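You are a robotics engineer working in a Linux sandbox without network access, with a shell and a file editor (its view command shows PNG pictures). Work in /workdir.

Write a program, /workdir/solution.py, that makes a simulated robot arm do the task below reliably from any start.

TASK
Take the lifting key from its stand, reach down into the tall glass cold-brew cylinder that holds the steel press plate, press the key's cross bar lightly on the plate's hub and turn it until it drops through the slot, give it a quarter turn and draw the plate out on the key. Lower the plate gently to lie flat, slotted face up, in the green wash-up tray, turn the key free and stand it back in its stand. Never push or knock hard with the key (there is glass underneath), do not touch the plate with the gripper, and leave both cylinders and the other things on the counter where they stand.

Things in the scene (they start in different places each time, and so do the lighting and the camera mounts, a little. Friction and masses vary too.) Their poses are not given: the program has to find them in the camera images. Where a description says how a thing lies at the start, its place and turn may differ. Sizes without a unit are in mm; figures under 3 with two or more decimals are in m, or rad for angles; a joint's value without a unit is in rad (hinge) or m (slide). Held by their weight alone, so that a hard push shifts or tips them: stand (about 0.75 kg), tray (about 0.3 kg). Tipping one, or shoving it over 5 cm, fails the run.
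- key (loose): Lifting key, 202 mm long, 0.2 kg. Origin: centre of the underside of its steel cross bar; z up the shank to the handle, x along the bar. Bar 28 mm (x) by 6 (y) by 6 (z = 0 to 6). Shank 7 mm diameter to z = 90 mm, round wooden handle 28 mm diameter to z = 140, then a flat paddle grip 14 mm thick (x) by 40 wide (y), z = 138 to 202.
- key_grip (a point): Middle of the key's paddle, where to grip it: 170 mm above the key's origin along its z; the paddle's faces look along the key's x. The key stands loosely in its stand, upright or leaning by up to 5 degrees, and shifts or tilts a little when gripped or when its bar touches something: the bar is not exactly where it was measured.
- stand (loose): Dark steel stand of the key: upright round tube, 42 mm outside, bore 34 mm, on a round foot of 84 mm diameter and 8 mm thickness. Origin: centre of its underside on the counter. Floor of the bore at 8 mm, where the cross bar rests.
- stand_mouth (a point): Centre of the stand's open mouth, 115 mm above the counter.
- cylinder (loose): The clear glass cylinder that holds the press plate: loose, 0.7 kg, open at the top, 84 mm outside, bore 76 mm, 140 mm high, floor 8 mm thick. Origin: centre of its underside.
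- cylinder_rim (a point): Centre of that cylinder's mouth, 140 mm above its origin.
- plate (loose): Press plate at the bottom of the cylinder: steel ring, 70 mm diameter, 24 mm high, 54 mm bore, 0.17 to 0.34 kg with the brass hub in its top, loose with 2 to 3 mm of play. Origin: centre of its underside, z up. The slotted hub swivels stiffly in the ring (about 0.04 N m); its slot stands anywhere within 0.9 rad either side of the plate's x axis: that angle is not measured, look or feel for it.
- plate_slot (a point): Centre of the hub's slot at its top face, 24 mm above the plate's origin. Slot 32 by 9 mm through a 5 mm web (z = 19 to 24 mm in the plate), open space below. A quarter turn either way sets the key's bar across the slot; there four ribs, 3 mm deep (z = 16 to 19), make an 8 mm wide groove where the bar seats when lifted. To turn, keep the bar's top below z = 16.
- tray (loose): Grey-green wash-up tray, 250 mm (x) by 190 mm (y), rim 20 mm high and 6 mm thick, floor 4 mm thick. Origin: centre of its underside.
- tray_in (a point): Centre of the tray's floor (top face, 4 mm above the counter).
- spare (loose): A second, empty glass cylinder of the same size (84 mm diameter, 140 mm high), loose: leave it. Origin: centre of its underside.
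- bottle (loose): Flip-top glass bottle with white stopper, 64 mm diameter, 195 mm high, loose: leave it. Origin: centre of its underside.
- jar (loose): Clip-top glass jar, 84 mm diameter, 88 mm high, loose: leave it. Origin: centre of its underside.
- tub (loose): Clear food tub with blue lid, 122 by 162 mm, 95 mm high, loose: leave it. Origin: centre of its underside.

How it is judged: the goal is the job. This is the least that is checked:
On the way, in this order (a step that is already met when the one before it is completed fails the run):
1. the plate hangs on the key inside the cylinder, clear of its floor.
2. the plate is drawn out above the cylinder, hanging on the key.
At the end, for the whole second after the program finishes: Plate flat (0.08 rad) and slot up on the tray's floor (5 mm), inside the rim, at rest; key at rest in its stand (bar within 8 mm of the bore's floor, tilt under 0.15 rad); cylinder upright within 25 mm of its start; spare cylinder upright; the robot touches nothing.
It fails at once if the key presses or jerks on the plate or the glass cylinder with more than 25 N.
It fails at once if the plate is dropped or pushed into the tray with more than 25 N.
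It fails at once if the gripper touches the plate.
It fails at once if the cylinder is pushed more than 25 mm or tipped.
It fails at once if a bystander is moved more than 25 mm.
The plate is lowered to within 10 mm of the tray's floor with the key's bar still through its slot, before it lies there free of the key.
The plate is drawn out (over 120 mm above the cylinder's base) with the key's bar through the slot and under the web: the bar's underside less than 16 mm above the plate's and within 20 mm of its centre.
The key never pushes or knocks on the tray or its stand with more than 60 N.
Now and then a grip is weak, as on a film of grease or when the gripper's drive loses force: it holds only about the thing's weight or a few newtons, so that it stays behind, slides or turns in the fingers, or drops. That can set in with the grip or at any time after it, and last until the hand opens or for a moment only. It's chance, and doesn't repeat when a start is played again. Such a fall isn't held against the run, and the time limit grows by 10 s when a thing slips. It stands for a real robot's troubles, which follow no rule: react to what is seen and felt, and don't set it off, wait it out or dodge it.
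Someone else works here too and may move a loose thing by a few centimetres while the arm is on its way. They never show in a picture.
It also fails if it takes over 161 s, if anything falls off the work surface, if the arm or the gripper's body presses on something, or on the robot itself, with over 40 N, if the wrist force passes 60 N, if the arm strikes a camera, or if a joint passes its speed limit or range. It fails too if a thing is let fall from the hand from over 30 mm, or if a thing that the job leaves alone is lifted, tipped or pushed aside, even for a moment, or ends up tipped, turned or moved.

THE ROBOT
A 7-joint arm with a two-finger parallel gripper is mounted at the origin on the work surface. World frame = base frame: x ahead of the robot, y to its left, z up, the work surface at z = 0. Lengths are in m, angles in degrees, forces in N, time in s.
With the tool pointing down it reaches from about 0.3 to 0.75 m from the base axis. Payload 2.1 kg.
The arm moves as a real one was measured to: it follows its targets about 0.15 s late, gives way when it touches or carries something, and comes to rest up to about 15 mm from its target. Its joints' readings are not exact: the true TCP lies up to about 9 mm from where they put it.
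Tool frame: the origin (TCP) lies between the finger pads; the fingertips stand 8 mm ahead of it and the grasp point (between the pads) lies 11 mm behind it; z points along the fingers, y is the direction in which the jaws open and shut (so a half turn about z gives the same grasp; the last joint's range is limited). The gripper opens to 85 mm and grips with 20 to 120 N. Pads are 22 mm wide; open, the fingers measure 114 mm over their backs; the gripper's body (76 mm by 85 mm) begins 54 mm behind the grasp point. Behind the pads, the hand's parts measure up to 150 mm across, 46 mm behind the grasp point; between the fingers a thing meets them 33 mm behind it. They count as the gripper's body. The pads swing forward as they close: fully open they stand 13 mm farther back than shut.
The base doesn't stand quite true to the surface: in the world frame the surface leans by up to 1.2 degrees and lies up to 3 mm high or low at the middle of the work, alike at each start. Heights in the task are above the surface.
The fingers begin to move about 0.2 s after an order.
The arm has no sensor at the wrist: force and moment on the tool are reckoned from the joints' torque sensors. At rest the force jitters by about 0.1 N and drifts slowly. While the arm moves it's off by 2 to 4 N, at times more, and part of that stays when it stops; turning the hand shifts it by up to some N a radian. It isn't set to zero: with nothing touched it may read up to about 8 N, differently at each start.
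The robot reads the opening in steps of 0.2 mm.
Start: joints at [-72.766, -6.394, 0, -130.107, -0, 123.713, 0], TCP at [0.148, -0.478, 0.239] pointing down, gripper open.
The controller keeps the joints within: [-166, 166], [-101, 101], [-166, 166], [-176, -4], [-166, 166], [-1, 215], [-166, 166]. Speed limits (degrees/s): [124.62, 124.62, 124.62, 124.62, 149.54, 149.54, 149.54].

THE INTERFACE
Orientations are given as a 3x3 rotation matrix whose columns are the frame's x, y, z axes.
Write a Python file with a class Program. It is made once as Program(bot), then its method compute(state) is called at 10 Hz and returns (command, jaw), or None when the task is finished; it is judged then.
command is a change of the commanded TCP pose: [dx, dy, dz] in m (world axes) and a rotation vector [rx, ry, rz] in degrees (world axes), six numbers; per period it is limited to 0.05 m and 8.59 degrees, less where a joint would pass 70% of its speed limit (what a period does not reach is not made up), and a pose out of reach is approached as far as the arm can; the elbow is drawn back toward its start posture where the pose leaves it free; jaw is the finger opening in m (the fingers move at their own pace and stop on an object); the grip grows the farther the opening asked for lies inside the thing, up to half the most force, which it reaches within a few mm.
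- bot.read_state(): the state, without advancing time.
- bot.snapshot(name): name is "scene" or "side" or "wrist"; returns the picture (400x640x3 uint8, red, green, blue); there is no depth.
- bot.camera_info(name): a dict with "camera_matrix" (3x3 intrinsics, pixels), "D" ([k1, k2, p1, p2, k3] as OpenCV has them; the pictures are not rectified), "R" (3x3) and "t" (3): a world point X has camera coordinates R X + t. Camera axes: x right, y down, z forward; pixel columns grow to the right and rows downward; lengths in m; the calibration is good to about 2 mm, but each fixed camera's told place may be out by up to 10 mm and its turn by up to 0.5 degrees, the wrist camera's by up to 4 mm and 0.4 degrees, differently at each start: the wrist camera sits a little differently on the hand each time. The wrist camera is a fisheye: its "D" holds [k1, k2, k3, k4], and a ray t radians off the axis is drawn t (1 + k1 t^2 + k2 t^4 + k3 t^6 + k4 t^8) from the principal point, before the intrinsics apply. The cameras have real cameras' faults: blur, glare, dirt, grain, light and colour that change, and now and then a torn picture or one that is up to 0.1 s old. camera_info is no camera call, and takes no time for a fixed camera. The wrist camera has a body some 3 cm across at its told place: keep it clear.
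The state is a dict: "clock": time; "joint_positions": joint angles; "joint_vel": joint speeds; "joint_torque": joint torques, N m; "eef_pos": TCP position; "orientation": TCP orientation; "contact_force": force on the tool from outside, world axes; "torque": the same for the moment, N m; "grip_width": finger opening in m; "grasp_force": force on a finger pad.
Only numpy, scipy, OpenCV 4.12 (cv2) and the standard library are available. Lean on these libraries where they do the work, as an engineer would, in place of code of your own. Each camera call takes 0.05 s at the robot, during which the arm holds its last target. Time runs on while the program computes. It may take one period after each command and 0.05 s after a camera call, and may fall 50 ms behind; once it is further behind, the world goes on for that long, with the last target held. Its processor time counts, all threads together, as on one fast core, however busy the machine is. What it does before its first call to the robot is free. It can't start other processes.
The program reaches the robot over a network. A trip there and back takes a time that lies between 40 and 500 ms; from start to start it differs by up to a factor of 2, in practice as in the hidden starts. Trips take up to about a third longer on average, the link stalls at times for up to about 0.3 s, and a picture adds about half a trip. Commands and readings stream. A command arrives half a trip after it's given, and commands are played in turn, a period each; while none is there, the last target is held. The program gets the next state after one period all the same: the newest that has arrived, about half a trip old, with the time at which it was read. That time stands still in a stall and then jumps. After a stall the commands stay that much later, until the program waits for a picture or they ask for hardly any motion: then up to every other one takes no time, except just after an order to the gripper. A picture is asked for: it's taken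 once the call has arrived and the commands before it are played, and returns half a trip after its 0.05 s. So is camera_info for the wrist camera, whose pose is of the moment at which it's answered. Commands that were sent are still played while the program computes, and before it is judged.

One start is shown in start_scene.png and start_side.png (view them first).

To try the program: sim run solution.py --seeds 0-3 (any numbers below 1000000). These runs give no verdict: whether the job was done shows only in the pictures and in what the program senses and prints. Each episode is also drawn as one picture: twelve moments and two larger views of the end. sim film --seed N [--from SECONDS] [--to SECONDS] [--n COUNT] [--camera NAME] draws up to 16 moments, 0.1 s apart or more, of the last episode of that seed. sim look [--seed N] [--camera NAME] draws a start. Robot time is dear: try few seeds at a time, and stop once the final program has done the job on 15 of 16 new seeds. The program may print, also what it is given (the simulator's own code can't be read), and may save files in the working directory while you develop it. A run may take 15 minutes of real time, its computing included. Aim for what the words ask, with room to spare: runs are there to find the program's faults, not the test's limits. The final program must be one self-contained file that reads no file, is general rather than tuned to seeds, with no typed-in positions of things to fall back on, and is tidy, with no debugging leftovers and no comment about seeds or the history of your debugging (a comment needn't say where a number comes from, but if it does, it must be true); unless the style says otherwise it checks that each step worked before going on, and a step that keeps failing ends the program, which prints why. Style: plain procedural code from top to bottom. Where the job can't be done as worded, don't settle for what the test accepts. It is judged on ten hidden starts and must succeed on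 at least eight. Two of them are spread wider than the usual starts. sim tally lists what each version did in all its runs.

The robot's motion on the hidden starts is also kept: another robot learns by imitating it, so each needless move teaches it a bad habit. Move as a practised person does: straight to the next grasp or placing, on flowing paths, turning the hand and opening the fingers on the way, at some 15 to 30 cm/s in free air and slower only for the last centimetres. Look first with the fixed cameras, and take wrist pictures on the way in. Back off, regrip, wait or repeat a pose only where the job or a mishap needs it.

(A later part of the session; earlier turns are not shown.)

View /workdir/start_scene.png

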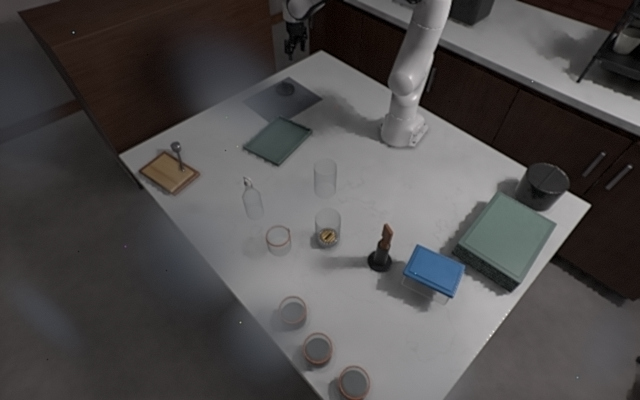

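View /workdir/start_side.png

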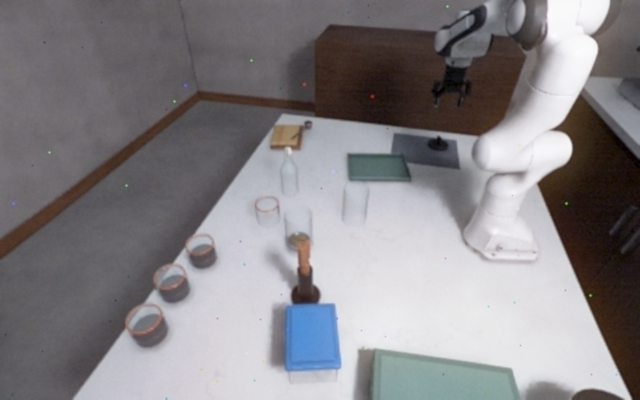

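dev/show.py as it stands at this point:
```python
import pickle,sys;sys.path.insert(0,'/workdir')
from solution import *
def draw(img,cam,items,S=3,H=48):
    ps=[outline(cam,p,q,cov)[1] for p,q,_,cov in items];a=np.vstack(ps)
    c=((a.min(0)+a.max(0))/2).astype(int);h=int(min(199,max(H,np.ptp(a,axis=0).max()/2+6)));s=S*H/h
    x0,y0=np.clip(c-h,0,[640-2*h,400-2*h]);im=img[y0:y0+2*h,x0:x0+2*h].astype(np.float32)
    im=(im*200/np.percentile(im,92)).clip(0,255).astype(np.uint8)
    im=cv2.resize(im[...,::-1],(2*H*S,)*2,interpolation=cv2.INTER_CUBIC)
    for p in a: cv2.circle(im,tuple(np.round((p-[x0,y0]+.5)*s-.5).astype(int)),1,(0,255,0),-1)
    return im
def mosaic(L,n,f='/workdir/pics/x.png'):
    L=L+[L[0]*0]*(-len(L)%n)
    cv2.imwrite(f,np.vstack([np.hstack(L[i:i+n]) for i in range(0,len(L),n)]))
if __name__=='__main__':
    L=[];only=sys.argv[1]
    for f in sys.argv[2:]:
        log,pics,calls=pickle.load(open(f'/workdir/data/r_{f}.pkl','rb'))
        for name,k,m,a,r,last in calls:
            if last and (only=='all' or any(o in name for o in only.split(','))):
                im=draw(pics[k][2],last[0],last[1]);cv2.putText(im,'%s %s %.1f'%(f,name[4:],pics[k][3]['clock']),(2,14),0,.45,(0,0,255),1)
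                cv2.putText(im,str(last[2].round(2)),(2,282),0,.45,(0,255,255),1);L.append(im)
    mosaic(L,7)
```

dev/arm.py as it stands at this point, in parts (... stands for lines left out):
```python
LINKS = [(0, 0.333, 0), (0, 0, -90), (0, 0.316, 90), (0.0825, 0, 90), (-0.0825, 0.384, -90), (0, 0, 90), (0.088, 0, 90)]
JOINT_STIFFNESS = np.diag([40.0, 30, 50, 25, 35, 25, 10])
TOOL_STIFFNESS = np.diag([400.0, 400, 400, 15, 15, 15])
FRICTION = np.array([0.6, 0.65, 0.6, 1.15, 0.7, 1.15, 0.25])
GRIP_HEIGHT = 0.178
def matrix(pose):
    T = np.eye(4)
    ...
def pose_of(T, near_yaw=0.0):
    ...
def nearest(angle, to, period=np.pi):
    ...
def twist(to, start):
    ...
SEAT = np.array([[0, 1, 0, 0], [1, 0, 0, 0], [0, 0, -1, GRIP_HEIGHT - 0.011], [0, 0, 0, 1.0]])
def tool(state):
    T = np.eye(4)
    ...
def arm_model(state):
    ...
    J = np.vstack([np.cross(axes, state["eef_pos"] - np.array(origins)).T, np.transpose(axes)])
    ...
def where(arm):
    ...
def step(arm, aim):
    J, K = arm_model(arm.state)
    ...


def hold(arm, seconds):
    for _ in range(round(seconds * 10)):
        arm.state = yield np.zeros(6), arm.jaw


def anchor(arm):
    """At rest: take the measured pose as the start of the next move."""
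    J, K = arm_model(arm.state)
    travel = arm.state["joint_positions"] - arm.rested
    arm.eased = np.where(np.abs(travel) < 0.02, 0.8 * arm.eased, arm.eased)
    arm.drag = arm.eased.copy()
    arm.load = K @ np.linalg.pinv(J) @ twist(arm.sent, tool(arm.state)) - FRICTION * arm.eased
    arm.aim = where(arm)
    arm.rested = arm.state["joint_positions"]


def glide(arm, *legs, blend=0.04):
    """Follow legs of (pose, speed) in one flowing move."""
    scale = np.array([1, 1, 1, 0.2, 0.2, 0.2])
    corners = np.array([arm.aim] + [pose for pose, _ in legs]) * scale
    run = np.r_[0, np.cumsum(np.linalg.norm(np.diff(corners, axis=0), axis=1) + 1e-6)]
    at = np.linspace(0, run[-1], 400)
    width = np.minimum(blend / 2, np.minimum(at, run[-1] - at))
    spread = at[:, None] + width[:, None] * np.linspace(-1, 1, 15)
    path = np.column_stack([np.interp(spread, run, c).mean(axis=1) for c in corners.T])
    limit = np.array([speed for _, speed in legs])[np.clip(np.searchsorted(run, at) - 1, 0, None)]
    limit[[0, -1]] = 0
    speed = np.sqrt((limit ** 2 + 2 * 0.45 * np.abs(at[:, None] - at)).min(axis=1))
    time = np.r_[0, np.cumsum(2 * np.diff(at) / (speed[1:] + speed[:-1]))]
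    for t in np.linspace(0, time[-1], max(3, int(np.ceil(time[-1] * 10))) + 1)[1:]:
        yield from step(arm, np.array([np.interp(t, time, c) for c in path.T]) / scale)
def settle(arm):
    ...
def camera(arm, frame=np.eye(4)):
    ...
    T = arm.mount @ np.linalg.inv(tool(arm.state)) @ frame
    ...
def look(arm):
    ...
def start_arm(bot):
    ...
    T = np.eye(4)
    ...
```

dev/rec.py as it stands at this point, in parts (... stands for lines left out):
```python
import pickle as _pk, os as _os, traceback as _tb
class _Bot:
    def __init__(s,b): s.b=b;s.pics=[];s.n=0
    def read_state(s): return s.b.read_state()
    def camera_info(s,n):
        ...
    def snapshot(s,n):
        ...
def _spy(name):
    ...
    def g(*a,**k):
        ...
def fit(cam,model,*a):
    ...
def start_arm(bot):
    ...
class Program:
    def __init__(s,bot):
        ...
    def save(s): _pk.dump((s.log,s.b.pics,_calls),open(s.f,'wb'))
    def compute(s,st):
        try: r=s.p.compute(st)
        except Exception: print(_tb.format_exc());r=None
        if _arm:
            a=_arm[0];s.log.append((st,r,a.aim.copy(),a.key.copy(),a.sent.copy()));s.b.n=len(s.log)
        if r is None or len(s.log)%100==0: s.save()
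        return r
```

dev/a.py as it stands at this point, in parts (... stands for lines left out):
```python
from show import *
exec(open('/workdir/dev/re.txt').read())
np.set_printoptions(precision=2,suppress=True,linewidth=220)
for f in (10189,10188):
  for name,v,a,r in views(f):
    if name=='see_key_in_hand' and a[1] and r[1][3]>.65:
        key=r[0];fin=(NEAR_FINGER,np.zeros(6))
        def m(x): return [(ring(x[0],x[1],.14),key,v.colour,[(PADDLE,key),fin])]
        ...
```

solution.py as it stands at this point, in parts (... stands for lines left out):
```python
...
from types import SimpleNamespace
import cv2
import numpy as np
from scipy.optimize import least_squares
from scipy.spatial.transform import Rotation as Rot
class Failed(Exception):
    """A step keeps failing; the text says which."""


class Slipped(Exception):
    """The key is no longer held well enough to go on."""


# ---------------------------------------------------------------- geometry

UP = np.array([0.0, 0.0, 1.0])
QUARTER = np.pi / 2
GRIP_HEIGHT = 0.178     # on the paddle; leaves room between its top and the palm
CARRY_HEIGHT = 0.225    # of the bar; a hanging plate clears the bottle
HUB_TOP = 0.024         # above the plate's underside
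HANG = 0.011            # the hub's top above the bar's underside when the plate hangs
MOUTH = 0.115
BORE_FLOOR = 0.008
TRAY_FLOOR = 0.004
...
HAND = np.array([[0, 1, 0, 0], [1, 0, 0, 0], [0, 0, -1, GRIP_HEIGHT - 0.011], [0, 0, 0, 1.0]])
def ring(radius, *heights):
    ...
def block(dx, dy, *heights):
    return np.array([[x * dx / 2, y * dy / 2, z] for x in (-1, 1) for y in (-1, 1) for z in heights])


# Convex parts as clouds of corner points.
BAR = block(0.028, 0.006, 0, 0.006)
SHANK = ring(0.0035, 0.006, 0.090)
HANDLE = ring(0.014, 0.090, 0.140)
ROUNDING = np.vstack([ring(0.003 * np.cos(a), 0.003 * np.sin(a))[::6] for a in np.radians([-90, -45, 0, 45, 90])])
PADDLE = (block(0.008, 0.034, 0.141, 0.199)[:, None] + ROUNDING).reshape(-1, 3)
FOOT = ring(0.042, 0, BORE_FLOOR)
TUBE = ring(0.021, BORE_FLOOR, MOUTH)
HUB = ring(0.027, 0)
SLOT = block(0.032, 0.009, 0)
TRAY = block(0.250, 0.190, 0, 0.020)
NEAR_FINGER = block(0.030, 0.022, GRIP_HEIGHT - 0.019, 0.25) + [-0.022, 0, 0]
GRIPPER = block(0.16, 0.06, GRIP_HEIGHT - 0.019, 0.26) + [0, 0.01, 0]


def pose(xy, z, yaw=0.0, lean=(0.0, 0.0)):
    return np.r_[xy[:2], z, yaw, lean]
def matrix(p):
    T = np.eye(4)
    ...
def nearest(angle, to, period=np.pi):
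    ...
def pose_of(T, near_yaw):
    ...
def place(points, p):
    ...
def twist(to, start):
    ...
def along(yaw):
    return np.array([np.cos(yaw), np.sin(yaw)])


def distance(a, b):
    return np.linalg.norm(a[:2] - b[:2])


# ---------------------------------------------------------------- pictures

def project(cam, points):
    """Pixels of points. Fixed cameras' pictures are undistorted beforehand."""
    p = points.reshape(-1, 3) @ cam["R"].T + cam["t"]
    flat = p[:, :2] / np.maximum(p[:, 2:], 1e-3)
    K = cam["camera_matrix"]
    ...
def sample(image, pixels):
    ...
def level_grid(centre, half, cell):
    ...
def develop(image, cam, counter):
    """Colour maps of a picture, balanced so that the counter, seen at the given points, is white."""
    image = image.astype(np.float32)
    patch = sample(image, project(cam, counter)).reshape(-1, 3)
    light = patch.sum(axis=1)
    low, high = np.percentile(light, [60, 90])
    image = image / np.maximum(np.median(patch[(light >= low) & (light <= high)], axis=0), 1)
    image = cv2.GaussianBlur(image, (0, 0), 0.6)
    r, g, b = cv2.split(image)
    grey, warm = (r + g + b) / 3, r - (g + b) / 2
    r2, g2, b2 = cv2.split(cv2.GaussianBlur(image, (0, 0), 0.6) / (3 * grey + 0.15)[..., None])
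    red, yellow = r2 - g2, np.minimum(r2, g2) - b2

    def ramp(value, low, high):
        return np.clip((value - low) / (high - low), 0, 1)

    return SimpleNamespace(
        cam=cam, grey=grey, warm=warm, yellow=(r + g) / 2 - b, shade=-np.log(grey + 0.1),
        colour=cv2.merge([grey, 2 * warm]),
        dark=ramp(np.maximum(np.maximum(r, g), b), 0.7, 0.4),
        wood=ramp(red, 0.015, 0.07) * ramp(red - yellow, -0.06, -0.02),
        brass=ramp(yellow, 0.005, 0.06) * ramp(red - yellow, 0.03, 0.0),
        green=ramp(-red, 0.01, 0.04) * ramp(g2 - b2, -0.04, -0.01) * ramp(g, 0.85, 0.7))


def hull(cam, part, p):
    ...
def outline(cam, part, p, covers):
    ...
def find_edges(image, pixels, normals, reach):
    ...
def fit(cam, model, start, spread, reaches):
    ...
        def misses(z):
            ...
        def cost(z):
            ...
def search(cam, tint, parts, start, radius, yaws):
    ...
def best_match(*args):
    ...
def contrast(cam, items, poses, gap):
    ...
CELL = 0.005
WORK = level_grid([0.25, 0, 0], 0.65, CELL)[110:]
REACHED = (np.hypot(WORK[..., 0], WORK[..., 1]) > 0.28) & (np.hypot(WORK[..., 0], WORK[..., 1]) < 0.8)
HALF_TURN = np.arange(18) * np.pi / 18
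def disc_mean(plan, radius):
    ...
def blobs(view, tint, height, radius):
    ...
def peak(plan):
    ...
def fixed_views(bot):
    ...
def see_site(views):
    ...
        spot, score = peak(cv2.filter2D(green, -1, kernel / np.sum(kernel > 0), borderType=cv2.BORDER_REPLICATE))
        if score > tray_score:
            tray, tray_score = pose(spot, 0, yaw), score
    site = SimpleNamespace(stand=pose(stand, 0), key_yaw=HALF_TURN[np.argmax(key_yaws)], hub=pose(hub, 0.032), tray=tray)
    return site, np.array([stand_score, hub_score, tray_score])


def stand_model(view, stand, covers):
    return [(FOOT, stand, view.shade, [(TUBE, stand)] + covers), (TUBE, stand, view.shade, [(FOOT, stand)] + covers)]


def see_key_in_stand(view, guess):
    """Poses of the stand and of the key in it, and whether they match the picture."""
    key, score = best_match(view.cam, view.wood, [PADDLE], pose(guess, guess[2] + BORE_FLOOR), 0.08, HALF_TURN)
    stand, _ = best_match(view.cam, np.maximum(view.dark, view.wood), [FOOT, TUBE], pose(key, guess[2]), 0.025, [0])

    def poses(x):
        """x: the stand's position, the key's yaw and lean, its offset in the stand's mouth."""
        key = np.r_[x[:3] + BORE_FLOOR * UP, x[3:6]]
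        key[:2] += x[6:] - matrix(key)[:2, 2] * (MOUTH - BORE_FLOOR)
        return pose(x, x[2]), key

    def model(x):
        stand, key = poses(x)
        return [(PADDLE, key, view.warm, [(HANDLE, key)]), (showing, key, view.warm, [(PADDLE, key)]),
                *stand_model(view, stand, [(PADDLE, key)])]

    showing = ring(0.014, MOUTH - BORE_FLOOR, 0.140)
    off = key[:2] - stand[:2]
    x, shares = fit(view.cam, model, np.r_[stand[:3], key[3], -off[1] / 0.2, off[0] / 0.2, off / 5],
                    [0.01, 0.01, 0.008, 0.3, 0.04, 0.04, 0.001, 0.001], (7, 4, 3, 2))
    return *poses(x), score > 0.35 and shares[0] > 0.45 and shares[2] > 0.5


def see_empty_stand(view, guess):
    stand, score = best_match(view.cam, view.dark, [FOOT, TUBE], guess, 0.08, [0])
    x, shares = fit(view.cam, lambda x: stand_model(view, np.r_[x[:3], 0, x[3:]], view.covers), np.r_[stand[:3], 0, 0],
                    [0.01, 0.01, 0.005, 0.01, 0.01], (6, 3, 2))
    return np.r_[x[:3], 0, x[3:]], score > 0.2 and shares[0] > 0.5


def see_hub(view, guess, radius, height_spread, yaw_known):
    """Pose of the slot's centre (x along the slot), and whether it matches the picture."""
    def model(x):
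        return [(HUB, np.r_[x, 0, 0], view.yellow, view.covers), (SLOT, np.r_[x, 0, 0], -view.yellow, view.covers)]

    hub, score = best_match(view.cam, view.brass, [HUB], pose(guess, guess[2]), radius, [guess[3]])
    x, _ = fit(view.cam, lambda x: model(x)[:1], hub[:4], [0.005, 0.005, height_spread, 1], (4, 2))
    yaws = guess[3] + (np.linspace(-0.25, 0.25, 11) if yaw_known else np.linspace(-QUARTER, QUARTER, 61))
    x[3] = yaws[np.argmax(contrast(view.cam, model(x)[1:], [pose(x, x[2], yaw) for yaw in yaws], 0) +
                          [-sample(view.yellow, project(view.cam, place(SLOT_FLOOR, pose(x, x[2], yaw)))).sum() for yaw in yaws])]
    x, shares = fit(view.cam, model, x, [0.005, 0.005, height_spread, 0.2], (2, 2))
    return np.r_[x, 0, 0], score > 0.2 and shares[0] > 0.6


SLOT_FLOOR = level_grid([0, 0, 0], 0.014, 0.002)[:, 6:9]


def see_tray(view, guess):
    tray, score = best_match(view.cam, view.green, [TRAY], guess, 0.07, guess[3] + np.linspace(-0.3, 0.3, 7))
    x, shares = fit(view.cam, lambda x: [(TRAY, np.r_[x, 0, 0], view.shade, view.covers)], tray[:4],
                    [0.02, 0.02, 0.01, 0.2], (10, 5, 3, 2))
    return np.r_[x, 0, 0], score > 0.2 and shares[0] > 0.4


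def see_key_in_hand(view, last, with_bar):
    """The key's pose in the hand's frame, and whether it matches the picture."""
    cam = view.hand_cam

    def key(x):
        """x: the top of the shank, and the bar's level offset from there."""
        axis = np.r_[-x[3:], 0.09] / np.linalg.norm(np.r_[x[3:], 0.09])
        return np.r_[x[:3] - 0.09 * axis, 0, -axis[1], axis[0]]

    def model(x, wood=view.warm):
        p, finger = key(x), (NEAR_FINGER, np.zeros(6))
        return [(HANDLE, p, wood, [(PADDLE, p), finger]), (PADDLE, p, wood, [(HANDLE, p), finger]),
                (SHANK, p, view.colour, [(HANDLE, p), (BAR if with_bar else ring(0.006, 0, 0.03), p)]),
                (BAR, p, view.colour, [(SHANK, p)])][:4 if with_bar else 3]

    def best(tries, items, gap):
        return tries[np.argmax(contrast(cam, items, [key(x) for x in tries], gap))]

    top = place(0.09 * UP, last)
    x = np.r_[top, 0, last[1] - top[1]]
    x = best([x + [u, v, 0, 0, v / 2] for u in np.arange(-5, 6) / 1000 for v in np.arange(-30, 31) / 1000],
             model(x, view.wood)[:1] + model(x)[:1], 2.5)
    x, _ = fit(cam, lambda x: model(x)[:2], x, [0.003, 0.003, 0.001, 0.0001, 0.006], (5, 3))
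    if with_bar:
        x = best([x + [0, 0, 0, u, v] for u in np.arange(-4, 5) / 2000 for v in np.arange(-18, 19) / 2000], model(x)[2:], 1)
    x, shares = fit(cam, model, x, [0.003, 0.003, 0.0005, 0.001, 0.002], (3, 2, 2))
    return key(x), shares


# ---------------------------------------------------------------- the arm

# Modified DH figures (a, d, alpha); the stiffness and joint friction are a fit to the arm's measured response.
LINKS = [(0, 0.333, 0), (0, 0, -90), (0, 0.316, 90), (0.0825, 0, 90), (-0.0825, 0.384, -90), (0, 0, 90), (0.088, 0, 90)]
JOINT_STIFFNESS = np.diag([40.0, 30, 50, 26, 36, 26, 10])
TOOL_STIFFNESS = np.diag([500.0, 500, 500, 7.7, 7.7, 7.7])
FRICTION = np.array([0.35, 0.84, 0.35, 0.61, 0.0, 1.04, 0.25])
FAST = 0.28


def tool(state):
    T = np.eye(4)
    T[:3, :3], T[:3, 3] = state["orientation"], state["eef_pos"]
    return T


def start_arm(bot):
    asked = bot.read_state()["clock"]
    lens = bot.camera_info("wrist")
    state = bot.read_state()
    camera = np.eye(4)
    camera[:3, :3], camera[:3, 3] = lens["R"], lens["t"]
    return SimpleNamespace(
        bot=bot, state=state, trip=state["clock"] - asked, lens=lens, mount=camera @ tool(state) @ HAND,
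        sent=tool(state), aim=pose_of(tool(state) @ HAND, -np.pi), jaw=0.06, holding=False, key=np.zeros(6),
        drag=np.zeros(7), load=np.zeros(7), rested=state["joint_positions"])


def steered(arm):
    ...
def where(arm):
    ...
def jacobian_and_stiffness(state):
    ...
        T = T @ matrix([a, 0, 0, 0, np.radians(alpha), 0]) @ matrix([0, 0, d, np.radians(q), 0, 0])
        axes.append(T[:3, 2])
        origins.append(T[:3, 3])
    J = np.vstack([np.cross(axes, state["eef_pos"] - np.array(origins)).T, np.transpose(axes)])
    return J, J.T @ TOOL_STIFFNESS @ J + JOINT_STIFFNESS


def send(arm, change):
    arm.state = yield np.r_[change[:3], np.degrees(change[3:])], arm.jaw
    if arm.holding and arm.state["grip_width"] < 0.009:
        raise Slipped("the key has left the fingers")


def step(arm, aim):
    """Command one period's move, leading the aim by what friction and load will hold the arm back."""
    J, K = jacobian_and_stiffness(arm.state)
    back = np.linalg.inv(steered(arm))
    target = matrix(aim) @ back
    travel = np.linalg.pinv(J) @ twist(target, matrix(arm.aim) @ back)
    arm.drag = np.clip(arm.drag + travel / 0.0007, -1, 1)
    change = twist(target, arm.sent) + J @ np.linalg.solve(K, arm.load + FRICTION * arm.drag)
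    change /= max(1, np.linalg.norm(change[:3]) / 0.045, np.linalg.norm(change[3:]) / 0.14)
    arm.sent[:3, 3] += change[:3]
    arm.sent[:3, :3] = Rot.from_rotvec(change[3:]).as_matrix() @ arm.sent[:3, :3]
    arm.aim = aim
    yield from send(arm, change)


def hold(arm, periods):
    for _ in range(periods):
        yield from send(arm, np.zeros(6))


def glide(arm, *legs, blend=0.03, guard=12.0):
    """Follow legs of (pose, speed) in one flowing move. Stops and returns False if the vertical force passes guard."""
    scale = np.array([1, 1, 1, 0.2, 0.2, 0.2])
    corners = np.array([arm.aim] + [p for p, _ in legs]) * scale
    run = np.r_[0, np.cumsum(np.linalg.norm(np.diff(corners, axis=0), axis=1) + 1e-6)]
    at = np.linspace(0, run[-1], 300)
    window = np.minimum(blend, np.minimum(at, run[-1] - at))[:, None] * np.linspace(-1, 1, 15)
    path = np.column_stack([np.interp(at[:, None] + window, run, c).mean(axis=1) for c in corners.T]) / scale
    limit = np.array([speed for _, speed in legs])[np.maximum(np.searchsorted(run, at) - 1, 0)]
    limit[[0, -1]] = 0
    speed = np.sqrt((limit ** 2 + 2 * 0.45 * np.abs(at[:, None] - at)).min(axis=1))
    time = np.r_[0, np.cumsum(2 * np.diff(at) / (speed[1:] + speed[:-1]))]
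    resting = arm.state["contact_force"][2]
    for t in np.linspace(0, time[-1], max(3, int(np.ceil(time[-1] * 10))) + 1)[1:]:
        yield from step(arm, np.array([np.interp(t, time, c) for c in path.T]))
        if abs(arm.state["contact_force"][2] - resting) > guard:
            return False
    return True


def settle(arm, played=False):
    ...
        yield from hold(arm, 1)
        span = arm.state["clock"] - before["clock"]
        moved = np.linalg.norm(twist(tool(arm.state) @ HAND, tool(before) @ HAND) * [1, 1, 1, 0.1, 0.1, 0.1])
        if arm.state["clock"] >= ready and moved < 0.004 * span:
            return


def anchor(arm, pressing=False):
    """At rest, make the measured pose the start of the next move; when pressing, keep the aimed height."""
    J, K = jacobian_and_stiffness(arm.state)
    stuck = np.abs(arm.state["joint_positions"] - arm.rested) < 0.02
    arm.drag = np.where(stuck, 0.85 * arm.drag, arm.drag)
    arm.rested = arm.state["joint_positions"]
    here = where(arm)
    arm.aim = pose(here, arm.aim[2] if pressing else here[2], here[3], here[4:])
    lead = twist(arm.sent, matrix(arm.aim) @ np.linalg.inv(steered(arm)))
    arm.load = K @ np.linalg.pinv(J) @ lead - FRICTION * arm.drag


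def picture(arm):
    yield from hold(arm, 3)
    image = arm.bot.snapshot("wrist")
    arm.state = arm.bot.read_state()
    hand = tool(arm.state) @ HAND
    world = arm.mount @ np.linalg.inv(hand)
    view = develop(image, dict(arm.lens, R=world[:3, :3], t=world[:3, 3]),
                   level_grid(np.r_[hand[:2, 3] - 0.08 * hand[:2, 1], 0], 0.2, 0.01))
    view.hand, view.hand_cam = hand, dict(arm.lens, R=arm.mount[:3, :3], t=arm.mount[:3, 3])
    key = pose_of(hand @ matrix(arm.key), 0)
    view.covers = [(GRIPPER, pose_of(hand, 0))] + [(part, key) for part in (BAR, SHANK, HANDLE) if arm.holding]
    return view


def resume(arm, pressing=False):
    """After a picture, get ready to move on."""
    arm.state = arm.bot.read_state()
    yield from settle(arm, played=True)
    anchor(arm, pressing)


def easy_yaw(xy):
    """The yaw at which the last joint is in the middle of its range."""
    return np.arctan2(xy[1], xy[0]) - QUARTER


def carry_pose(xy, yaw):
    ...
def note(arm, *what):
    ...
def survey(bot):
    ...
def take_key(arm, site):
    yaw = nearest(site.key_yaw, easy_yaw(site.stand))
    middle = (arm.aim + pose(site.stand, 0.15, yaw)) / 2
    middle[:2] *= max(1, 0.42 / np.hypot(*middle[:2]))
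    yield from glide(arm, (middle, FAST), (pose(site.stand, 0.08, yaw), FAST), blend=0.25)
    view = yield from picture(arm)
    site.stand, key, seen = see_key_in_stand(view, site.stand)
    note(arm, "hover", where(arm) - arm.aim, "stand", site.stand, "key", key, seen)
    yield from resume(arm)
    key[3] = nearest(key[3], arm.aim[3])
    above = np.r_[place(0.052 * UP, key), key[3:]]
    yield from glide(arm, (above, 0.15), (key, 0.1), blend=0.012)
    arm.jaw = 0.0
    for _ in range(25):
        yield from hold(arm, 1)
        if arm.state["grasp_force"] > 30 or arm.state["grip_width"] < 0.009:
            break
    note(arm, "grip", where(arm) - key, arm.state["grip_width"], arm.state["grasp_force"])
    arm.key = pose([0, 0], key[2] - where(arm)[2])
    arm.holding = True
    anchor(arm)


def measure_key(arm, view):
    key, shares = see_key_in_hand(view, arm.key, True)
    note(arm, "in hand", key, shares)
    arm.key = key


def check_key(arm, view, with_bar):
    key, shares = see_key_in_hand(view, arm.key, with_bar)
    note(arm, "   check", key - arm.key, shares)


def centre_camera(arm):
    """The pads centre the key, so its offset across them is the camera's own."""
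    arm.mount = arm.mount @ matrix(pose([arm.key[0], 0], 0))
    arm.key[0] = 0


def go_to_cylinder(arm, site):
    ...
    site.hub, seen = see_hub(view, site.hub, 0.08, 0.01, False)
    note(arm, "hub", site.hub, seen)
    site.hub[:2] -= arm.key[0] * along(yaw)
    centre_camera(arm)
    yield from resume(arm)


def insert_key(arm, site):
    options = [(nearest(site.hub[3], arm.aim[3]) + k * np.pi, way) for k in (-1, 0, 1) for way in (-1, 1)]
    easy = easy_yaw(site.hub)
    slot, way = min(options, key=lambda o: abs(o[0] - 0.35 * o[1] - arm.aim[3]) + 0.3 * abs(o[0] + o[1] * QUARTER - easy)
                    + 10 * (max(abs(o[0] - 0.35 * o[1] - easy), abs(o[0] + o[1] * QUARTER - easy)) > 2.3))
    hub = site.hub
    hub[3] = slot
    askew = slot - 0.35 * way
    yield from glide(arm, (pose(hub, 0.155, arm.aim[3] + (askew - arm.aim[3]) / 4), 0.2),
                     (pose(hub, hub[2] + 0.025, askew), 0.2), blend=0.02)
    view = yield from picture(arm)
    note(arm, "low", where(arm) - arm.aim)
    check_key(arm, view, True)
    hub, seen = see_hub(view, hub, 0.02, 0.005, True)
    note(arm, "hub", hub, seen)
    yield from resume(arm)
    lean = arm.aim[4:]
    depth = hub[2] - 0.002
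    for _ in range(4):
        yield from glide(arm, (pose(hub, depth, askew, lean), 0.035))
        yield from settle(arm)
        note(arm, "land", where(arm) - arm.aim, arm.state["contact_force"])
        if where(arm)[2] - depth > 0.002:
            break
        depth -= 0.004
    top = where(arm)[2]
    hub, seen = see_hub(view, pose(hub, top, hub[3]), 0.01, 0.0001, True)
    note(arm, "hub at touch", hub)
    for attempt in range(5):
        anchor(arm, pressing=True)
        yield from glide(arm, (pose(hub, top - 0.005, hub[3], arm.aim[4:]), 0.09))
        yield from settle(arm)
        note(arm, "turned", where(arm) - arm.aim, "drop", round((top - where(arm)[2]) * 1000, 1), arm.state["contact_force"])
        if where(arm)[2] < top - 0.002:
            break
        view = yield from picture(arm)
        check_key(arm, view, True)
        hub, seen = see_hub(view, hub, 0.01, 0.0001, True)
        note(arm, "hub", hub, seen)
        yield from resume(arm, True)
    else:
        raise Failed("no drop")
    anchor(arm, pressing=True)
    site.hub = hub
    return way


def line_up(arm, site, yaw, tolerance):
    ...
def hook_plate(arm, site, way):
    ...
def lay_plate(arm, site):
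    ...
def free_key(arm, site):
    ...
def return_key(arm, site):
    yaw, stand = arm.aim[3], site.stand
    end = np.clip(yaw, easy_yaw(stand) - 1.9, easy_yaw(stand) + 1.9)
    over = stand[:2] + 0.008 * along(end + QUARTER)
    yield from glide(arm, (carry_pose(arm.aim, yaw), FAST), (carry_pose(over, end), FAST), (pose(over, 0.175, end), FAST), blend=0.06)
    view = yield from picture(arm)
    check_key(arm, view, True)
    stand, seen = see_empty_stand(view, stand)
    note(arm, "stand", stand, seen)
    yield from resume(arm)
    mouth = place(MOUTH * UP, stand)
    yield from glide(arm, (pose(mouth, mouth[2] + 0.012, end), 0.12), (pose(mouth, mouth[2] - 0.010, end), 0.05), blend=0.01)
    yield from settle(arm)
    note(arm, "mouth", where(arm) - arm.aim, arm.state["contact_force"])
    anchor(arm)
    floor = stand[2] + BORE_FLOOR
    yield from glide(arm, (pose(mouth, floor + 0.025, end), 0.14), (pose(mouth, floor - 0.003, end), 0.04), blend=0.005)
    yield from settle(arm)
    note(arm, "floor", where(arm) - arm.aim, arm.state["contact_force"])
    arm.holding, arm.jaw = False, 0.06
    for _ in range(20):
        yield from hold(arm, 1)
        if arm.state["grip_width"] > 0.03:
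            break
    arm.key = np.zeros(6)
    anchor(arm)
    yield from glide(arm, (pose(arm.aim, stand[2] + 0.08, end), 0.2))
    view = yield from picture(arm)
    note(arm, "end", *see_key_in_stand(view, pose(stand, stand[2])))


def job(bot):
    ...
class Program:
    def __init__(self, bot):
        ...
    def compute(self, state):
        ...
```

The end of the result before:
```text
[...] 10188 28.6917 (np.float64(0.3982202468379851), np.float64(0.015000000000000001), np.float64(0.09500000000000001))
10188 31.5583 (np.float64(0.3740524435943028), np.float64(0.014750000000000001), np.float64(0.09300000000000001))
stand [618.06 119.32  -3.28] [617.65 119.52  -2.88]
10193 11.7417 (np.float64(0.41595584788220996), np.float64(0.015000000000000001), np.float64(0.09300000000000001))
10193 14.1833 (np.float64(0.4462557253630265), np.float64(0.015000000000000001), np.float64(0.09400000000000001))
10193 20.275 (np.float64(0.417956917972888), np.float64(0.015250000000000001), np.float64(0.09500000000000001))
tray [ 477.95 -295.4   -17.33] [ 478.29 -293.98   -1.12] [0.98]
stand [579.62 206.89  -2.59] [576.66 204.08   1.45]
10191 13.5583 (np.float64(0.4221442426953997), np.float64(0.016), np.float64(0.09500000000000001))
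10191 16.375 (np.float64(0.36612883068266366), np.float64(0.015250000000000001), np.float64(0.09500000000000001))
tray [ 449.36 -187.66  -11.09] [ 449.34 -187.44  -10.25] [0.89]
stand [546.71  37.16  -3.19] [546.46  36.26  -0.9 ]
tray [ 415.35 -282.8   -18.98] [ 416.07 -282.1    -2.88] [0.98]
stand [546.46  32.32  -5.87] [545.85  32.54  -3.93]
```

```bash
cd /workdir; python3 - <<'E'
s=open('solution.py').read()
def rep(a,b):
    global s
    assert s.count(a)==1,(s.count(a),a)
    s=s.replace(a,b)
def cut(a,b,new):
    global s
    i=s.index(a);j=s.index(b,i);s=s[:i]+new+s[j:]
rep("HANDLE = ring(0.014, 0.090, 0.140)","HANDLE = np.vstack([ring(0.015, 0.0945), ring(0.014, 0.140)])    # as its ferrule shows in pictures")
rep("SLOT = block(0.032, 0.009, 0)","SLOT = block(0.032, 0.009, 0)\nSLOT_AREA = np.array([[[x, y, 0] for x in range(-14, 15, 2) for y in (-2, 0, 2)]]) / 1000")
rep("SLOT_FLOOR = level_grid([0, 0, 0], 0.014, 0.002)[:, 6:9]\n\n\n","")
rep("shade=-np.log(grey + 0.1)","shade=-grey")
cut("def stand_model","# ------------------------------------------------------------"+"---- the arm",'''def stand_model(view, stand, covers):
    return [(FOOT, stand, view.shade, [(TUBE, stand)] + covers), (TUBE, stand, view.shade, [(FOOT, stand)] + covers)]


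def see_key_in_stand(view, guess):
    """Poses of the stand and of the key in it, and whether they match the picture."""
    def poses(x):
        """x: the stand's position and lean, the key's yaw and lean, its offset in the stand's mouth."""
        stand, key = np.r_[x[:3], 0, x[3:5]], np.r_[x[:3] + BORE_FLOOR * UP, x[5:8]]
        key[:2] += x[8:] + (matrix(stand) - matrix(key))[:2, 2] * (MOUTH - BORE_FLOOR)
        return stand, key

    def model(x):
        stand, key = poses(x)
        return [(PADDLE, key, view.warm, [(showing, key)]), (showing, key, view.warm, [(PADDLE, key)]),
                *stand_model(view, stand, [(PADDLE, key)])]

    showing = ring(0.014, MOUTH - BORE_FLOOR, 0.140)
    key, score = best_match(view.cam, view.wood, [PADDLE], pose(guess, guess[2] + BORE_FLOOR), 0.08, HALF_TURN)
    stand, _ = best_match(view.cam, np.maximum(view.dark, view.wood), [FOOT, TUBE], pose(key, guess[2]), 0.025, [0])
    lean = np.array([stand[1] - key[1], key[0] - stand[0]]) / 0.17
    x, shares = fit(view.cam, model, np.r_[stand[:3], lean / 2, key[3], lean, 0, 0],
                    [0.01, 0.01, 0.008, 0.015, 0.015, 0.3, 0.03, 0.03, 0.001, 0.001], (6, 4, 3, 2))
    return *poses(x), score > 0.3 and shares[0] > 0.45 and shares[2] > 0.5


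def see_empty_stand(view, guess):
    def model(x):
        return stand_model(view, np.r_[x[:3], 0, x[3:]], view.covers)

    stand, score = best_match(view.cam, view.dark, [FOOT, TUBE], pose(guess, guess[2]), 0.08, [0])
    x, _ = fit(view.cam, lambda x: model(x)[:1], np.r_[stand[:3], 0, 0], [0.01, 0.01, 0.002, 0.001, 0.001], (5, 3))
    leans = [np.r_[x[:3], 0, u, v] for u in np.linspace(-0.05, 0.05, 21) for v in np.linspace(-0.05, 0.05, 21)]
    x[3:] = leans[np.argmax(contrast(view.cam, model(x)[1:], leans, 1))][4:]
    x, shares = fit(view.cam, model, x, [0.01, 0.01, 0.002, 0.02, 0.02], (3, 2))
    return np.r_[x[:3], 0, x[3:]], score > 0.15 and min(shares) > 0.5


def see_hub(view, guess, radius, height_spread=0.0001, yaw_range=0.25):
    """Pose of the slot's centre (x along the slot), and whether it matches the picture."""
    def model(x):
        return [(HUB, np.r_[x, 0, 0], view.yellow, view.covers), (SLOT, np.r_[x, 0, 0], -view.yellow, view.covers)]

    hub, score = best_match(view.cam, view.brass, [HUB], pose(guess, guess[2]), radius, [guess[3]])
    x, _ = fit(view.cam, lambda x: model(x)[:1], hub[:4], [0.005, 0.005, height_spread, 1], (4, 2))
    turns = [pose(x, x[2], yaw) for yaw in guess[3] + np.arange(-yaw_range, yaw_range, 0.04)]
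    x[3] = turns[np.argmax(contrast(view.cam, model(x)[1:], turns, 2) * (yaw_range < 1) -
                           [sample(view.yellow, project(view.cam, place(SLOT_AREA, p))).sum() for p in turns])][3]
    x, shares = fit(view.cam, model, x, [0.005, 0.005, height_spread, 0.2], (2, 2))
    return np.r_[x, 0, 0], score > 0.1 and shares[0] > 0.7 and shares[1] > 0.55


def see_tray(view, guess):
    tray, score = best_match(view.cam, view.green, [TRAY], guess, 0.07, guess[3] + np.linspace(-0.3, 0.3, 7))
    x, shares = fit(view.cam, lambda x: [(TRAY, np.r_[x, 0, 0], view.shade, view.covers)], tray[:4],
                    [0.02, 0.02, 0.01, 0.2], (5, 4, 3, 2))
    return np.r_[x, 0, 0], score > 0.2 and shares[0] > 0.4


def held_model(view, key, with_bar):
    finger = (NEAR_FINGER, np.zeros(6))
    items = [(HANDLE, key, view.colour, [(PADDLE, key), finger]), (PADDLE, key, view.warm, [(HANDLE, key), finger])]
    if with_bar:
        items += [(SHANK, key, view.colour, [(HANDLE, key), (BAR, key)]), (BAR, key, view.colour, [(SHANK, key)])]
    return items


def see_key_in_hand(view, last, with_bar, slides, swings):
    """The key's pose in the hand's frame, searched among slides along it and swings of its handle; and its match."""
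    def key(x):
        """x: the top of the shank, and the bar's level offset from there."""
        axis = np.r_[-x[3:], np.sqrt(0.09 ** 2 - min(x[3:] @ x[3:], 0.005))] / 0.09
        return np.r_[x[:3] - 0.09 * axis, 0, np.array([-axis[1], axis[0]]) / np.sinc(np.arccos(axis[2]) / np.pi)]

    def best(tries, items, gap):
        return tries[np.argmax(contrast(view.hand_cam, items, [key(x) for x in tries], gap))]

    top = place(0.09 * UP, last)
    start = np.r_[top, 0, last[1] - top[1]]
    found = []
    for slide in slides:
        x = start + [0, 0, slide, 0, 0]
        items = held_model(view, key(x), False)
        x = best([x + [u, v, 0, 0, v * k] for u in np.arange(-5, 6) / 1000 for v in swings for k in (0, 1)],
                 [(part, p, image, covers) for part, p, _, covers in items for image in (view.warm, view.wood / 4)], 2)
        x, _ = fit(view.hand_cam, lambda x: held_model(view, key(x), False), x, [0.003, 0.003, 0.001, 0.0001, 0.004], (4, 3))
        if with_bar:
            x = best([x + [0, 0, 0, u, v] for u in np.arange(-4, 5) / 2000 for v in np.arange(-16, 17) / 2000],
                     held_model(view, key(x), True)[2:], 1)
        x, shares = fit(view.hand_cam, lambda x: held_model(view, key(x), with_bar), x,
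                        [0.003, 0.003, 0.0005, 0.001, 0.002], (3, 2, 2))
        found.append((key(x), shares.mean()))
    return max(found, key=lambda f: f[1])


def see_shift(view, key):
    """How far the handle has moved across the line of sight from where the key's pose puts it."""
    x, shares = fit(view.hand_cam, lambda x: held_model(view, key + np.r_[x, 0, 0, 0, 0], False), [0, 0], [0.003, 0.003], (3, 2))
    return np.linalg.norm(x), shares


''')
rep("FRICTION = np.array([0.35, 0.84, 0.35,","FRICTION = np.array([0.2, 0.86, 0.2,")
rep('rested=state["joint_positions"])','rested=state["joint_positions"], trim=np.zeros(4), past=[], heard=0.0)')
cut("def step(arm","def hold(",'''def update_trim(arm, axes):
    """Feedback in slow moves: compare the measured pose with what was aimed at a network trip ago."""
    lag = round(arm.trip * 10) + 3
    fresh, arm.heard = arm.state["clock"] > arm.heard, arm.state["clock"]
    if fresh and len(arm.past) > lag:
        aims, trims = np.array(arm.past[-lag - 4:]).transpose(1, 0, 2)
        here, then = where(arm)[:4], aims[-lag - 1:-lag + 1]
        behind = np.clip(here, then.min(axis=0), then.max(axis=0)) - here
        slow = (np.ptp(aims[:-lag + 2], axis=0) < [0.004, 0.004, 0.008, 0.06]) & axes
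        arm.trim = np.clip(arm.trim + 0.35 * slow * (trims[-lag] + behind - arm.trim), -TRIM_LIMIT, TRIM_LIMIT)


def step(arm, aim, free=False):
    """Command one period's move, leading the aim by what friction and load will hold the arm back.

    The height is under feedback only if the key is free of contact."""
    update_trim(arm, [True, True, free, True])
    J, K = jacobian_and_stiffness(arm.state)
    back = np.linalg.inv(steered(arm))
    travel = np.linalg.pinv(J) @ twist(matrix(aim) @ back, matrix(arm.aim) @ back)
    arm.drag = np.clip(arm.drag + travel / 0.0007, -1, 1)
    change = twist(matrix(aim + np.r_[arm.trim, 0, 0]) @ back, arm.sent) + J @ np.linalg.solve(K, arm.load + FRICTION * arm.drag)
    change /= max(1, np.linalg.norm(change[:3]) / 0.045, np.linalg.norm(change[3:]) / 0.14)
    arm.sent[:3, 3] += change[:3]
    arm.sent[:3, :3] = Rot.from_rotvec(change[3:]).as_matrix() @ arm.sent[:3, :3]
    arm.aim = aim
    yield from send(arm, change)


''')
rep("FAST = 0.28\n","FAST = 0.28\nTRIM_LIMIT = np.array([0.006, 0.006, 0.005, 0.04])\n")
rep("def send(arm, change):\n","def send(arm, change):\n    arm.past.append((arm.aim[:4], arm.trim))\n")
rep("guard=12.0):","guard=12.0, free=False):")
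rep("for c in path.T]))\n        if abs","for c in path.T]), free)\n        if abs")
cut("def anchor(","def picture",'''def anchor(arm):
    """At rest and free of contact, make the measured pose the start of the next move."""
    J, K = jacobian_and_stiffness(arm.state)
    arm.aim, arm.trim, arm.past = where(arm), np.zeros(4), []
    arm.load = K @ np.linalg.pinv(J) @ twist(arm.sent, tool(arm.state)) - FRICTION * arm.drag


def add_weight(arm, newtons):
    arm.load = arm.load + newtons * jacobian_and_stiffness(arm.state)[0][2]


def home_in(arm, direction, tolerance):
    """Stay at the aim until the bar is on it in the given level direction and in yaw."""
    for _ in range(25):
        miss = where(arm) - arm.aim
        if abs(miss[:2] @ direction) < tolerance and abs(miss[3]) < 0.02:
            return
        yield from step(arm, arm.aim, free=True)


''')
rep(', rested=state["joint_positions"]','')
rep("def picture(arm):","def picture(arm, parts=(BAR, SHANK, HANDLE)):")
rep("for part in (BAR, SHANK, HANDLE) if","for part in parts if")
cut("def resume","def easy_yaw",'''def resume(arm):
    """After a picture, get ready to move on."""
    arm.state = arm.bot.read_state()
    yield from settle(arm, played=True)
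    anchor(arm)


''')
cut("def measure_key","def centre_camera",'''def measure_key(arm, view):
    key, match = see_key_in_hand(view, arm.key, True, [0], np.arange(-10, 11) / 1000)
    note(arm, "in hand", key, match)
    arm.key = key


def check_key(arm, view, with_bar):
    note(arm, "   check", *see_shift(view, arm.key))


''')
cut("def insert_key","def job",'''def feel_down(arm, target, speed, firm):
    """Go down to target, and on in small steps, until the bar is held up by more than firm. Returns its height."""
    for _ in range(5):
        yield from glide(arm, (target, speed))
        yield from settle(arm)
        note(arm, "feel", where(arm) - arm.aim, arm.state["contact_force"])
        if where(arm)[2] - arm.aim[2] > firm:
            return where(arm)[2]
        target = target - [0, 0, 0.004, 0, 0, 0]
    raise Failed("the bar finds nothing to rest on")


def insert_key(arm, site):
    options = [(nearest(site.hub[3], arm.aim[3]) + k * np.pi, way) for k in (-1, 0, 1) for way in (-1, 1)]
    easy = easy_yaw(site.hub)
    slot, way = min(options, key=lambda o: abs(o[0] - 0.35 * o[1] - arm.aim[3]) + 0.3 * abs(o[0] + o[1] * QUARTER - easy)
                    + 10 * (max(abs(o[0] - 0.35 * o[1] - easy), abs(o[0] + o[1] * QUARTER - easy)) > 2.3))
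    hub = site.hub
    hub[3] = slot
    askew = slot - 0.35 * way
    yield from glide(arm, (pose(hub, 0.155, arm.aim[3] + (askew - arm.aim[3]) / 4), 0.2),
                     (pose(hub, hub[2] + 0.028, askew), 0.2), blend=0.02)
    view = yield from picture(arm)
    note(arm, "low", where(arm) - arm.aim)
    check_key(arm, view, True)
    hub, seen = see_hub(view, hub, 0.02, 0.003)
    note(arm, "hub", hub, seen)
    yield from resume(arm)
    lean = arm.aim[4:]
    top = yield from feel_down(arm, pose(hub, hub[2] - 0.004, askew, lean), 0.035, 0.002)
    hub, seen = see_hub(view, pose(hub, top, hub[3]), 0.01)
    note(arm, "hub at touch", hub)
    depth = min(arm.aim[2], top - 0.0045)
    for attempt in range(5):
        yield from glide(arm, (pose(hub, depth, hub[3], lean), 0.07))
        for _ in range(round(arm.trip * 10) + 12):
            if where(arm)[2] < top - 0.0018:
                note(arm, "dropped", where(arm) - arm.aim, arm.state["contact_force"])
                site.hub = hub
                return way
            yield from step(arm, arm.aim)
        note(arm, "turned", where(arm) - arm.aim, arm.state["contact_force"])
        view = yield from picture(arm)
        check_key(arm, view, True)
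        hub, seen = see_hub(view, hub, 0.01)
        note(arm, "hub", hub, seen)
    raise Failed("no drop")


def look_under(arm, site):
    view = yield from picture(arm, (SHANK, HANDLE))
    note(arm, "under", where(arm) - arm.aim, arm.state["contact_force"])
    check_key(arm, view, False)
    site.hub, seen = see_hub(view, site.hub, 0.015)
    hub = site.hub
    yield from resume(arm)
    miss = hub - arm.aim
    note(arm, "hub", hub, seen, "miss along/across", miss[:2] @ along(hub[3]) * 1000, miss[:2] @ along(hub[3] + QUARTER) * 1000,
         np.degrees(miss[3]), miss[2] * 1000)


def hook_plate(arm, site, way):
    hub, lean = site.hub, arm.aim[4:]
    floor = hub[2] - HUB_TOP
    yield from glide(arm, (pose(hub, floor + 0.002, hub[3], lean), 0.04),
                     (pose(hub, floor + 0.0035, hub[3] + way * QUARTER, lean), 0.22), blend=0.002, free=True)
    bias = 0.0
    for _ in range(4):
        yield from look_under(arm, site)
        hub, lean = site.hub, arm.aim[4:]
        spot, yaw = hub[:2] + bias * along(hub[3]), hub[3] + way * QUARTER
        yield from glide(arm, (pose(spot, min(arm.aim[2] + 0.002, floor + 0.007), yaw, lean), 0.012),
                         (pose(spot, floor + 0.0085, yaw, lean), 0.005), blend=0.001, free=True)
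        yield from home_in(arm, along(hub[3]), 0.0004)
        note(arm, "homed", where(arm) - arm.aim)
        yield from glide(arm, (pose(spot, floor + 0.013, yaw, lean), 0.005), (pose(spot, floor + 0.032, yaw, lean), 0.05), blend=0.001)
        view = yield from picture(arm, (SHANK, HANDLE))
        here = where(arm)
        note(arm, "lifted", here - arm.aim, arm.state["contact_force"])
        check_key(arm, view, False)
        hanging, seen = see_hub(view, pose(here, here[2] + HANG, hub[3]), 0.03)
        off = (hanging - here)[:2] @ along(hub[3])
        note(arm, "hanging", hanging - here, seen, "OFF", off * 1000)
        if seen and abs(off) < 0.0025:
            yield from resume(arm)
            return
        bias += 0.0007 * np.sign(off)
        yield from glide(arm, (pose(spot, floor + 0.003, yaw, lean), 0.04))
    raise Failed("the bar does not seat in the groove")


def lay_plate(arm, site):
    yaw = arm.aim[3]
    easy = easy_yaw(site.tray)
    end = np.clip(yaw, easy - 1.7, easy + 1.7)
    yield from glide(arm, (pose(site.hub, 0.15, yaw), 0.16), (carry_pose(site.hub, yaw), 0.22), (carry_pose(site.tray, end), FAST),
                     (pose(site.tray, 0.06, end), FAST), blend=0.045)
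    view = yield from picture(arm, (SHANK, HANDLE))
    here = where(arm)
    note(arm, "over tray", here - arm.aim, arm.state["contact_force"])
    check_key(arm, view, False)
    hanging, seen = see_hub(view, pose(here, here[2] + HANG, site.hub[3] + end - yaw), 0.03)
    note(arm, "hanging", hanging - here, seen)
    view.covers.append((ring(0.035, -HUB_TOP, 0), hanging))
    counter = site.hub[2] - HUB_TOP - BORE_FLOOR
    site.tray, seen = see_tray(view, pose(site.tray, counter, site.tray[3]))
    note(arm, "tray", site.tray, seen)
    yield from resume(arm)
    spot = here[:2] if distance(here, site.tray) < 0.03 else site.tray[:2]
    floor = (site.tray[2] + counter) / 2 + TRAY_FLOOR
    floor = yield from feel_down(arm, pose(spot, floor - 0.008, end, arm.aim[4:]), 0.04, 0.0045)
    add_weight(arm, -2.5)
    site.hub = pose(where(arm), floor + HUB_TOP, hanging[3])


def free_key(arm, site):
    hub, lean = site.hub, arm.aim[4:]
    floor = hub[2] - HUB_TOP
    hub[3] = nearest(hub[3], arm.aim[3] + 0.5 * np.sign(easy_yaw(hub) - arm.aim[3]))
    yield from glide(arm, (pose(hub, floor + 0.002, arm.aim[3], lean), 0.04),
                     (pose(hub, floor + 0.004, hub[3], lean), 0.22), blend=0.002, free=True)
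    yield from look_under(arm, site)
    hub, lean = site.hub, arm.aim[4:]
    yield from glide(arm, (pose(hub, arm.aim[2] + 0.002, hub[3], lean), 0.015), (pose(hub, floor + 0.0095, hub[3], lean), 0.008),
                     blend=0.001, free=True)
    yield from home_in(arm, along(hub[3]), 0.0008)
    note(arm, "homed", where(arm) - arm.aim)
    yield from glide(arm, (pose(hub, floor + 0.016, hub[3], lean), 0.012), (pose(hub, floor + 0.036, hub[3], lean), 0.05), blend=0.001)
    view = yield from picture(arm)
    note(arm, "out", where(arm) - arm.aim, arm.state["contact_force"])
    check_key(arm, view, True)
    left, seen = see_hub(view, hub, 0.03)
    note(arm, "left", left - hub, seen)
    yield from resume(arm)


def return_key(arm, site):
    yaw, stand = arm.aim[3], site.stand
    end = np.clip(yaw, easy_yaw(stand) - 1.9, easy_yaw(stand) + 1.9)
    over = stand[:2] + 0.02 * along(end + QUARTER)
    yield from glide(arm, (carry_pose(arm.aim, yaw), FAST), (carry_pose(over, end), FAST), (pose(over, 0.17, end), FAST), blend=0.06)
    for _ in range(3):
        view = yield from picture(arm)
        check_key(arm, view, True)
        stand, seen = see_empty_stand(view, stand)
        note(arm, "stand", stand, seen)
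        yield from resume(arm)
        mouth = place(MOUTH * UP, stand)
        lean = arm.aim[4:]
        yield from glide(arm, (pose(mouth, mouth[2] + 0.028, end, lean), 0.1), (pose(mouth, mouth[2] - 0.009, end, lean), 0.045), blend=0.01)
        yield from settle(arm)
        note(arm, "mouth", where(arm) - arm.aim, arm.state["contact_force"])
        if where(arm)[2] < mouth[2] - 0.005:
            break
        yield from glide(arm, (pose(mouth[:2] + 0.02 * along(end + QUARTER), 0.17, end), 0.15))
    else:
        raise Failed("the key does not enter the stand")
    floor = stand[2] + BORE_FLOOR
    yield from glide(arm, (pose(mouth, floor + 0.028, end, lean), 0.1), (pose(mouth, floor - 0.002, end, lean), 0.035), blend=0.005, guard=7)
    yield from settle(arm)
    note(arm, "floor", where(arm) - arm.aim, arm.state["contact_force"])
    arm.holding, arm.jaw = False, 0.06
    for _ in range(20):
        yield from hold(arm, 1)
        if arm.state["grip_width"] > 0.03:
            break
    arm.key = np.zeros(6)
    anchor(arm)
    yield from glide(arm, (pose(arm.aim, stand[2] + 0.08, end), 0.2))
    view = yield from picture(arm)
    note(arm, "end", *see_key_in_stand(view, pose(stand, stand[2])))


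''')
open('solution.py','w').write(s)
r=open('dev/rec.py').read().replace("len(s.log)%100==0","len(s.log)%20==0 and abs(st['contact_force'][2])>20")
open('dev/rec.py','w').write(r)
E
cat > dev/a.py <<'E'
from show import *
import time
exec(open('/workdir/dev/re.txt').read())
np.set_printoptions(precision=2,suppress=True,linewidth=220)
for f in (10193,10191,10189,10188):
  key=None
  for name,v,a,r in views(f):
    t=time.process_time()
    if name=='see_key_in_hand':
        if key is None:
            key,m=see_key_in_hand(v,a[0],True,[0],np.arange(-10,11)/1000);print(f,key*1e3,m,time.process_time()-t);key[0]-=r[0][0]
        else:
            print('   ',v.t,*see_shift(v,key),*([see_key_in_hand(v,key,True,[0],np.arange(-10,11)/1000)[0]*1e3-key*1e3] if a[1] else []))
    if name=='see_key_in_stand': print([x*1e3 for x in see_key_in_stand(v,*a)],time.process_time()-t)
    if name=='see_empty_stand': print([x*1e3 for x in see_empty_stand(v,*a)],time.process_time()-t)
E
OMP_NUM_THREADS=1 python3 dev/a.py
```

```text
[array([617.56, 118.95,  -0.54,   0.  , -16.52, -34.42]), array([ 616.26,  118.02,    7.46, 2277.64,  -23.9 ,  -30.22]), np.float64(1000.0)] 0.20697641700000036
10193 [-1.95  3.04  4.26  0.   -5.11 11.14] 0.9027777777777778 0.10216838799999994
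    14.1833 0.00027588893128849647 [0.93 0.61] [-0.64 -0.42  0.92  0.   -3.54  3.82]
    20.275 0.0003546265532390566 [0.89 0.54] [-0.66 -0.35  0.93  0.   -2.33  3.18]
    25.0083 0.00010794784024225609 [0.76 0.89]
    26.7 0.00022323538427906038 [0.73 0.91]
    28.4167 0.00027279728490258343 [0.71 0.91]
    30.4917 0.00013950914171611699 [0.73 0.89]
    35.2083 0.0002488538363160717 [0.96 0.89]
[array([579.46, 206.27,   1.06,   0.  ,  -3.48, -34.13]), array([ 580.78,  202.81,    9.06, 2975.59,  -23.09,  -45.11]), np.float64(1000.0)] 0.4626368239999996
10191 [ 2.53  8.37  2.96  0.   15.62 10.58] 0.7532597200189252 0.11101015100000033
    16.375 0.00017008211688557045 [0.74 0.56] [-0.86  0.06  0.85  0.    3.82  3.92]
    23.475 0.0002047923897034103 [0.88 0.91]
    25.1583 0.0002898394364364819 [0.79 0.92]
    27.25 0.0002646510044924966 [0.93 0.91]
    32.5 0.00044450352266362235 [0.88 0.92]
    38.05 0.0002554182106909844 [0.81 0.58]
[array([546.66,  36.34,  -0.93,   0.  ,  -0.75, -35.2 ]), array([546.9 ,  32.81,   7.07, 489.31, -25.91, -36.29]), np.float64(1000.0)] 0.23225765199999948
10189 [ 1.36  5.59  0.94  0.   12.76 -2.21] 0.8587086709646892 0.1259166150000004
    17.8167 0.00032473980604151527 [0.84 0.61] [-0.65 -0.19 -0.62  0.   -0.72  2.39]
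    25.425 8.40986657498424e-05 [0.98 0.96]
    27.125 9.592892170776081e-05 [0.95 0.96]
    29.3083 0.00018093991203209256 [1.   0.98]
    34.8 0.00022867768995901705 [0.93 0.94]
    39.5083 0.0005738323961099935 [0.8 0.9]
    52.8417 0.00041091812598312885 [0.89 0.61]
    54.6417 0.00039219511106325714 [0.89 0.59]
    56.8833 0.0003598143926068224 [0.82 0.63] [-1.03 -0.56 -0.04  0.   -2.07  3.88]
    61.0417 0.00021155987640461042 [0.95 0.47] [ 0.3  -0.24 -0.56  0.   -2.75 -2.67]
[array([552.52,  31.91,  -2.6 ,   0.  , -16.37, -29.05]), np.float64(1000.0)] 0.062252419
[array([545.87,  32.41,  -2.71,   0.  , -10.8 , -22.82]), array([ 543.62,   32.82,    5.29, 1674.39,  -12.63,   -5.37]), np.float64(1000.0)] 0.189670134
[array([426.43, -97.48,  -4.16,   0.  ,   1.75, -29.97]), array([ 426.9 ,  -98.28,    3.84, 2803.03,   -4.84,  -32.75]), np.float64(1000.0)] 0.2428390130000011
10188 [ -1.35  -0.36   0.6    0.   -29.2    3.7 ] 0.9540816326530612 0.15824016600000057
    14.4333 0.0002672191280389566 [0.89 0.84] [-0.53 -0.11  0.54  0.    3.02  3.82]
    20.875 0.00029766588245490805 [0.83 1.  ] [-0.2   0.61  0.31  0.    6.1   1.67]
    23.2 0.00026421817380986557 [0.87 0.98] [-0.24  0.4   0.55  0.    5.78  1.71]
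    25.95 0.00022482497632023222 [0.94 0.82] [-0.08 -0.1   0.56  0.    1.05  1.27]
    28.6917 0.00031030274780804236 [0.96 0.93] [-0.06  0.42  0.31  0.    5.79  1.21]
    31.5583 0.0002608974243974182 [0.94 0.8 ] [-0.49 -0.23  0.46  0.    0.01  4.74]
```

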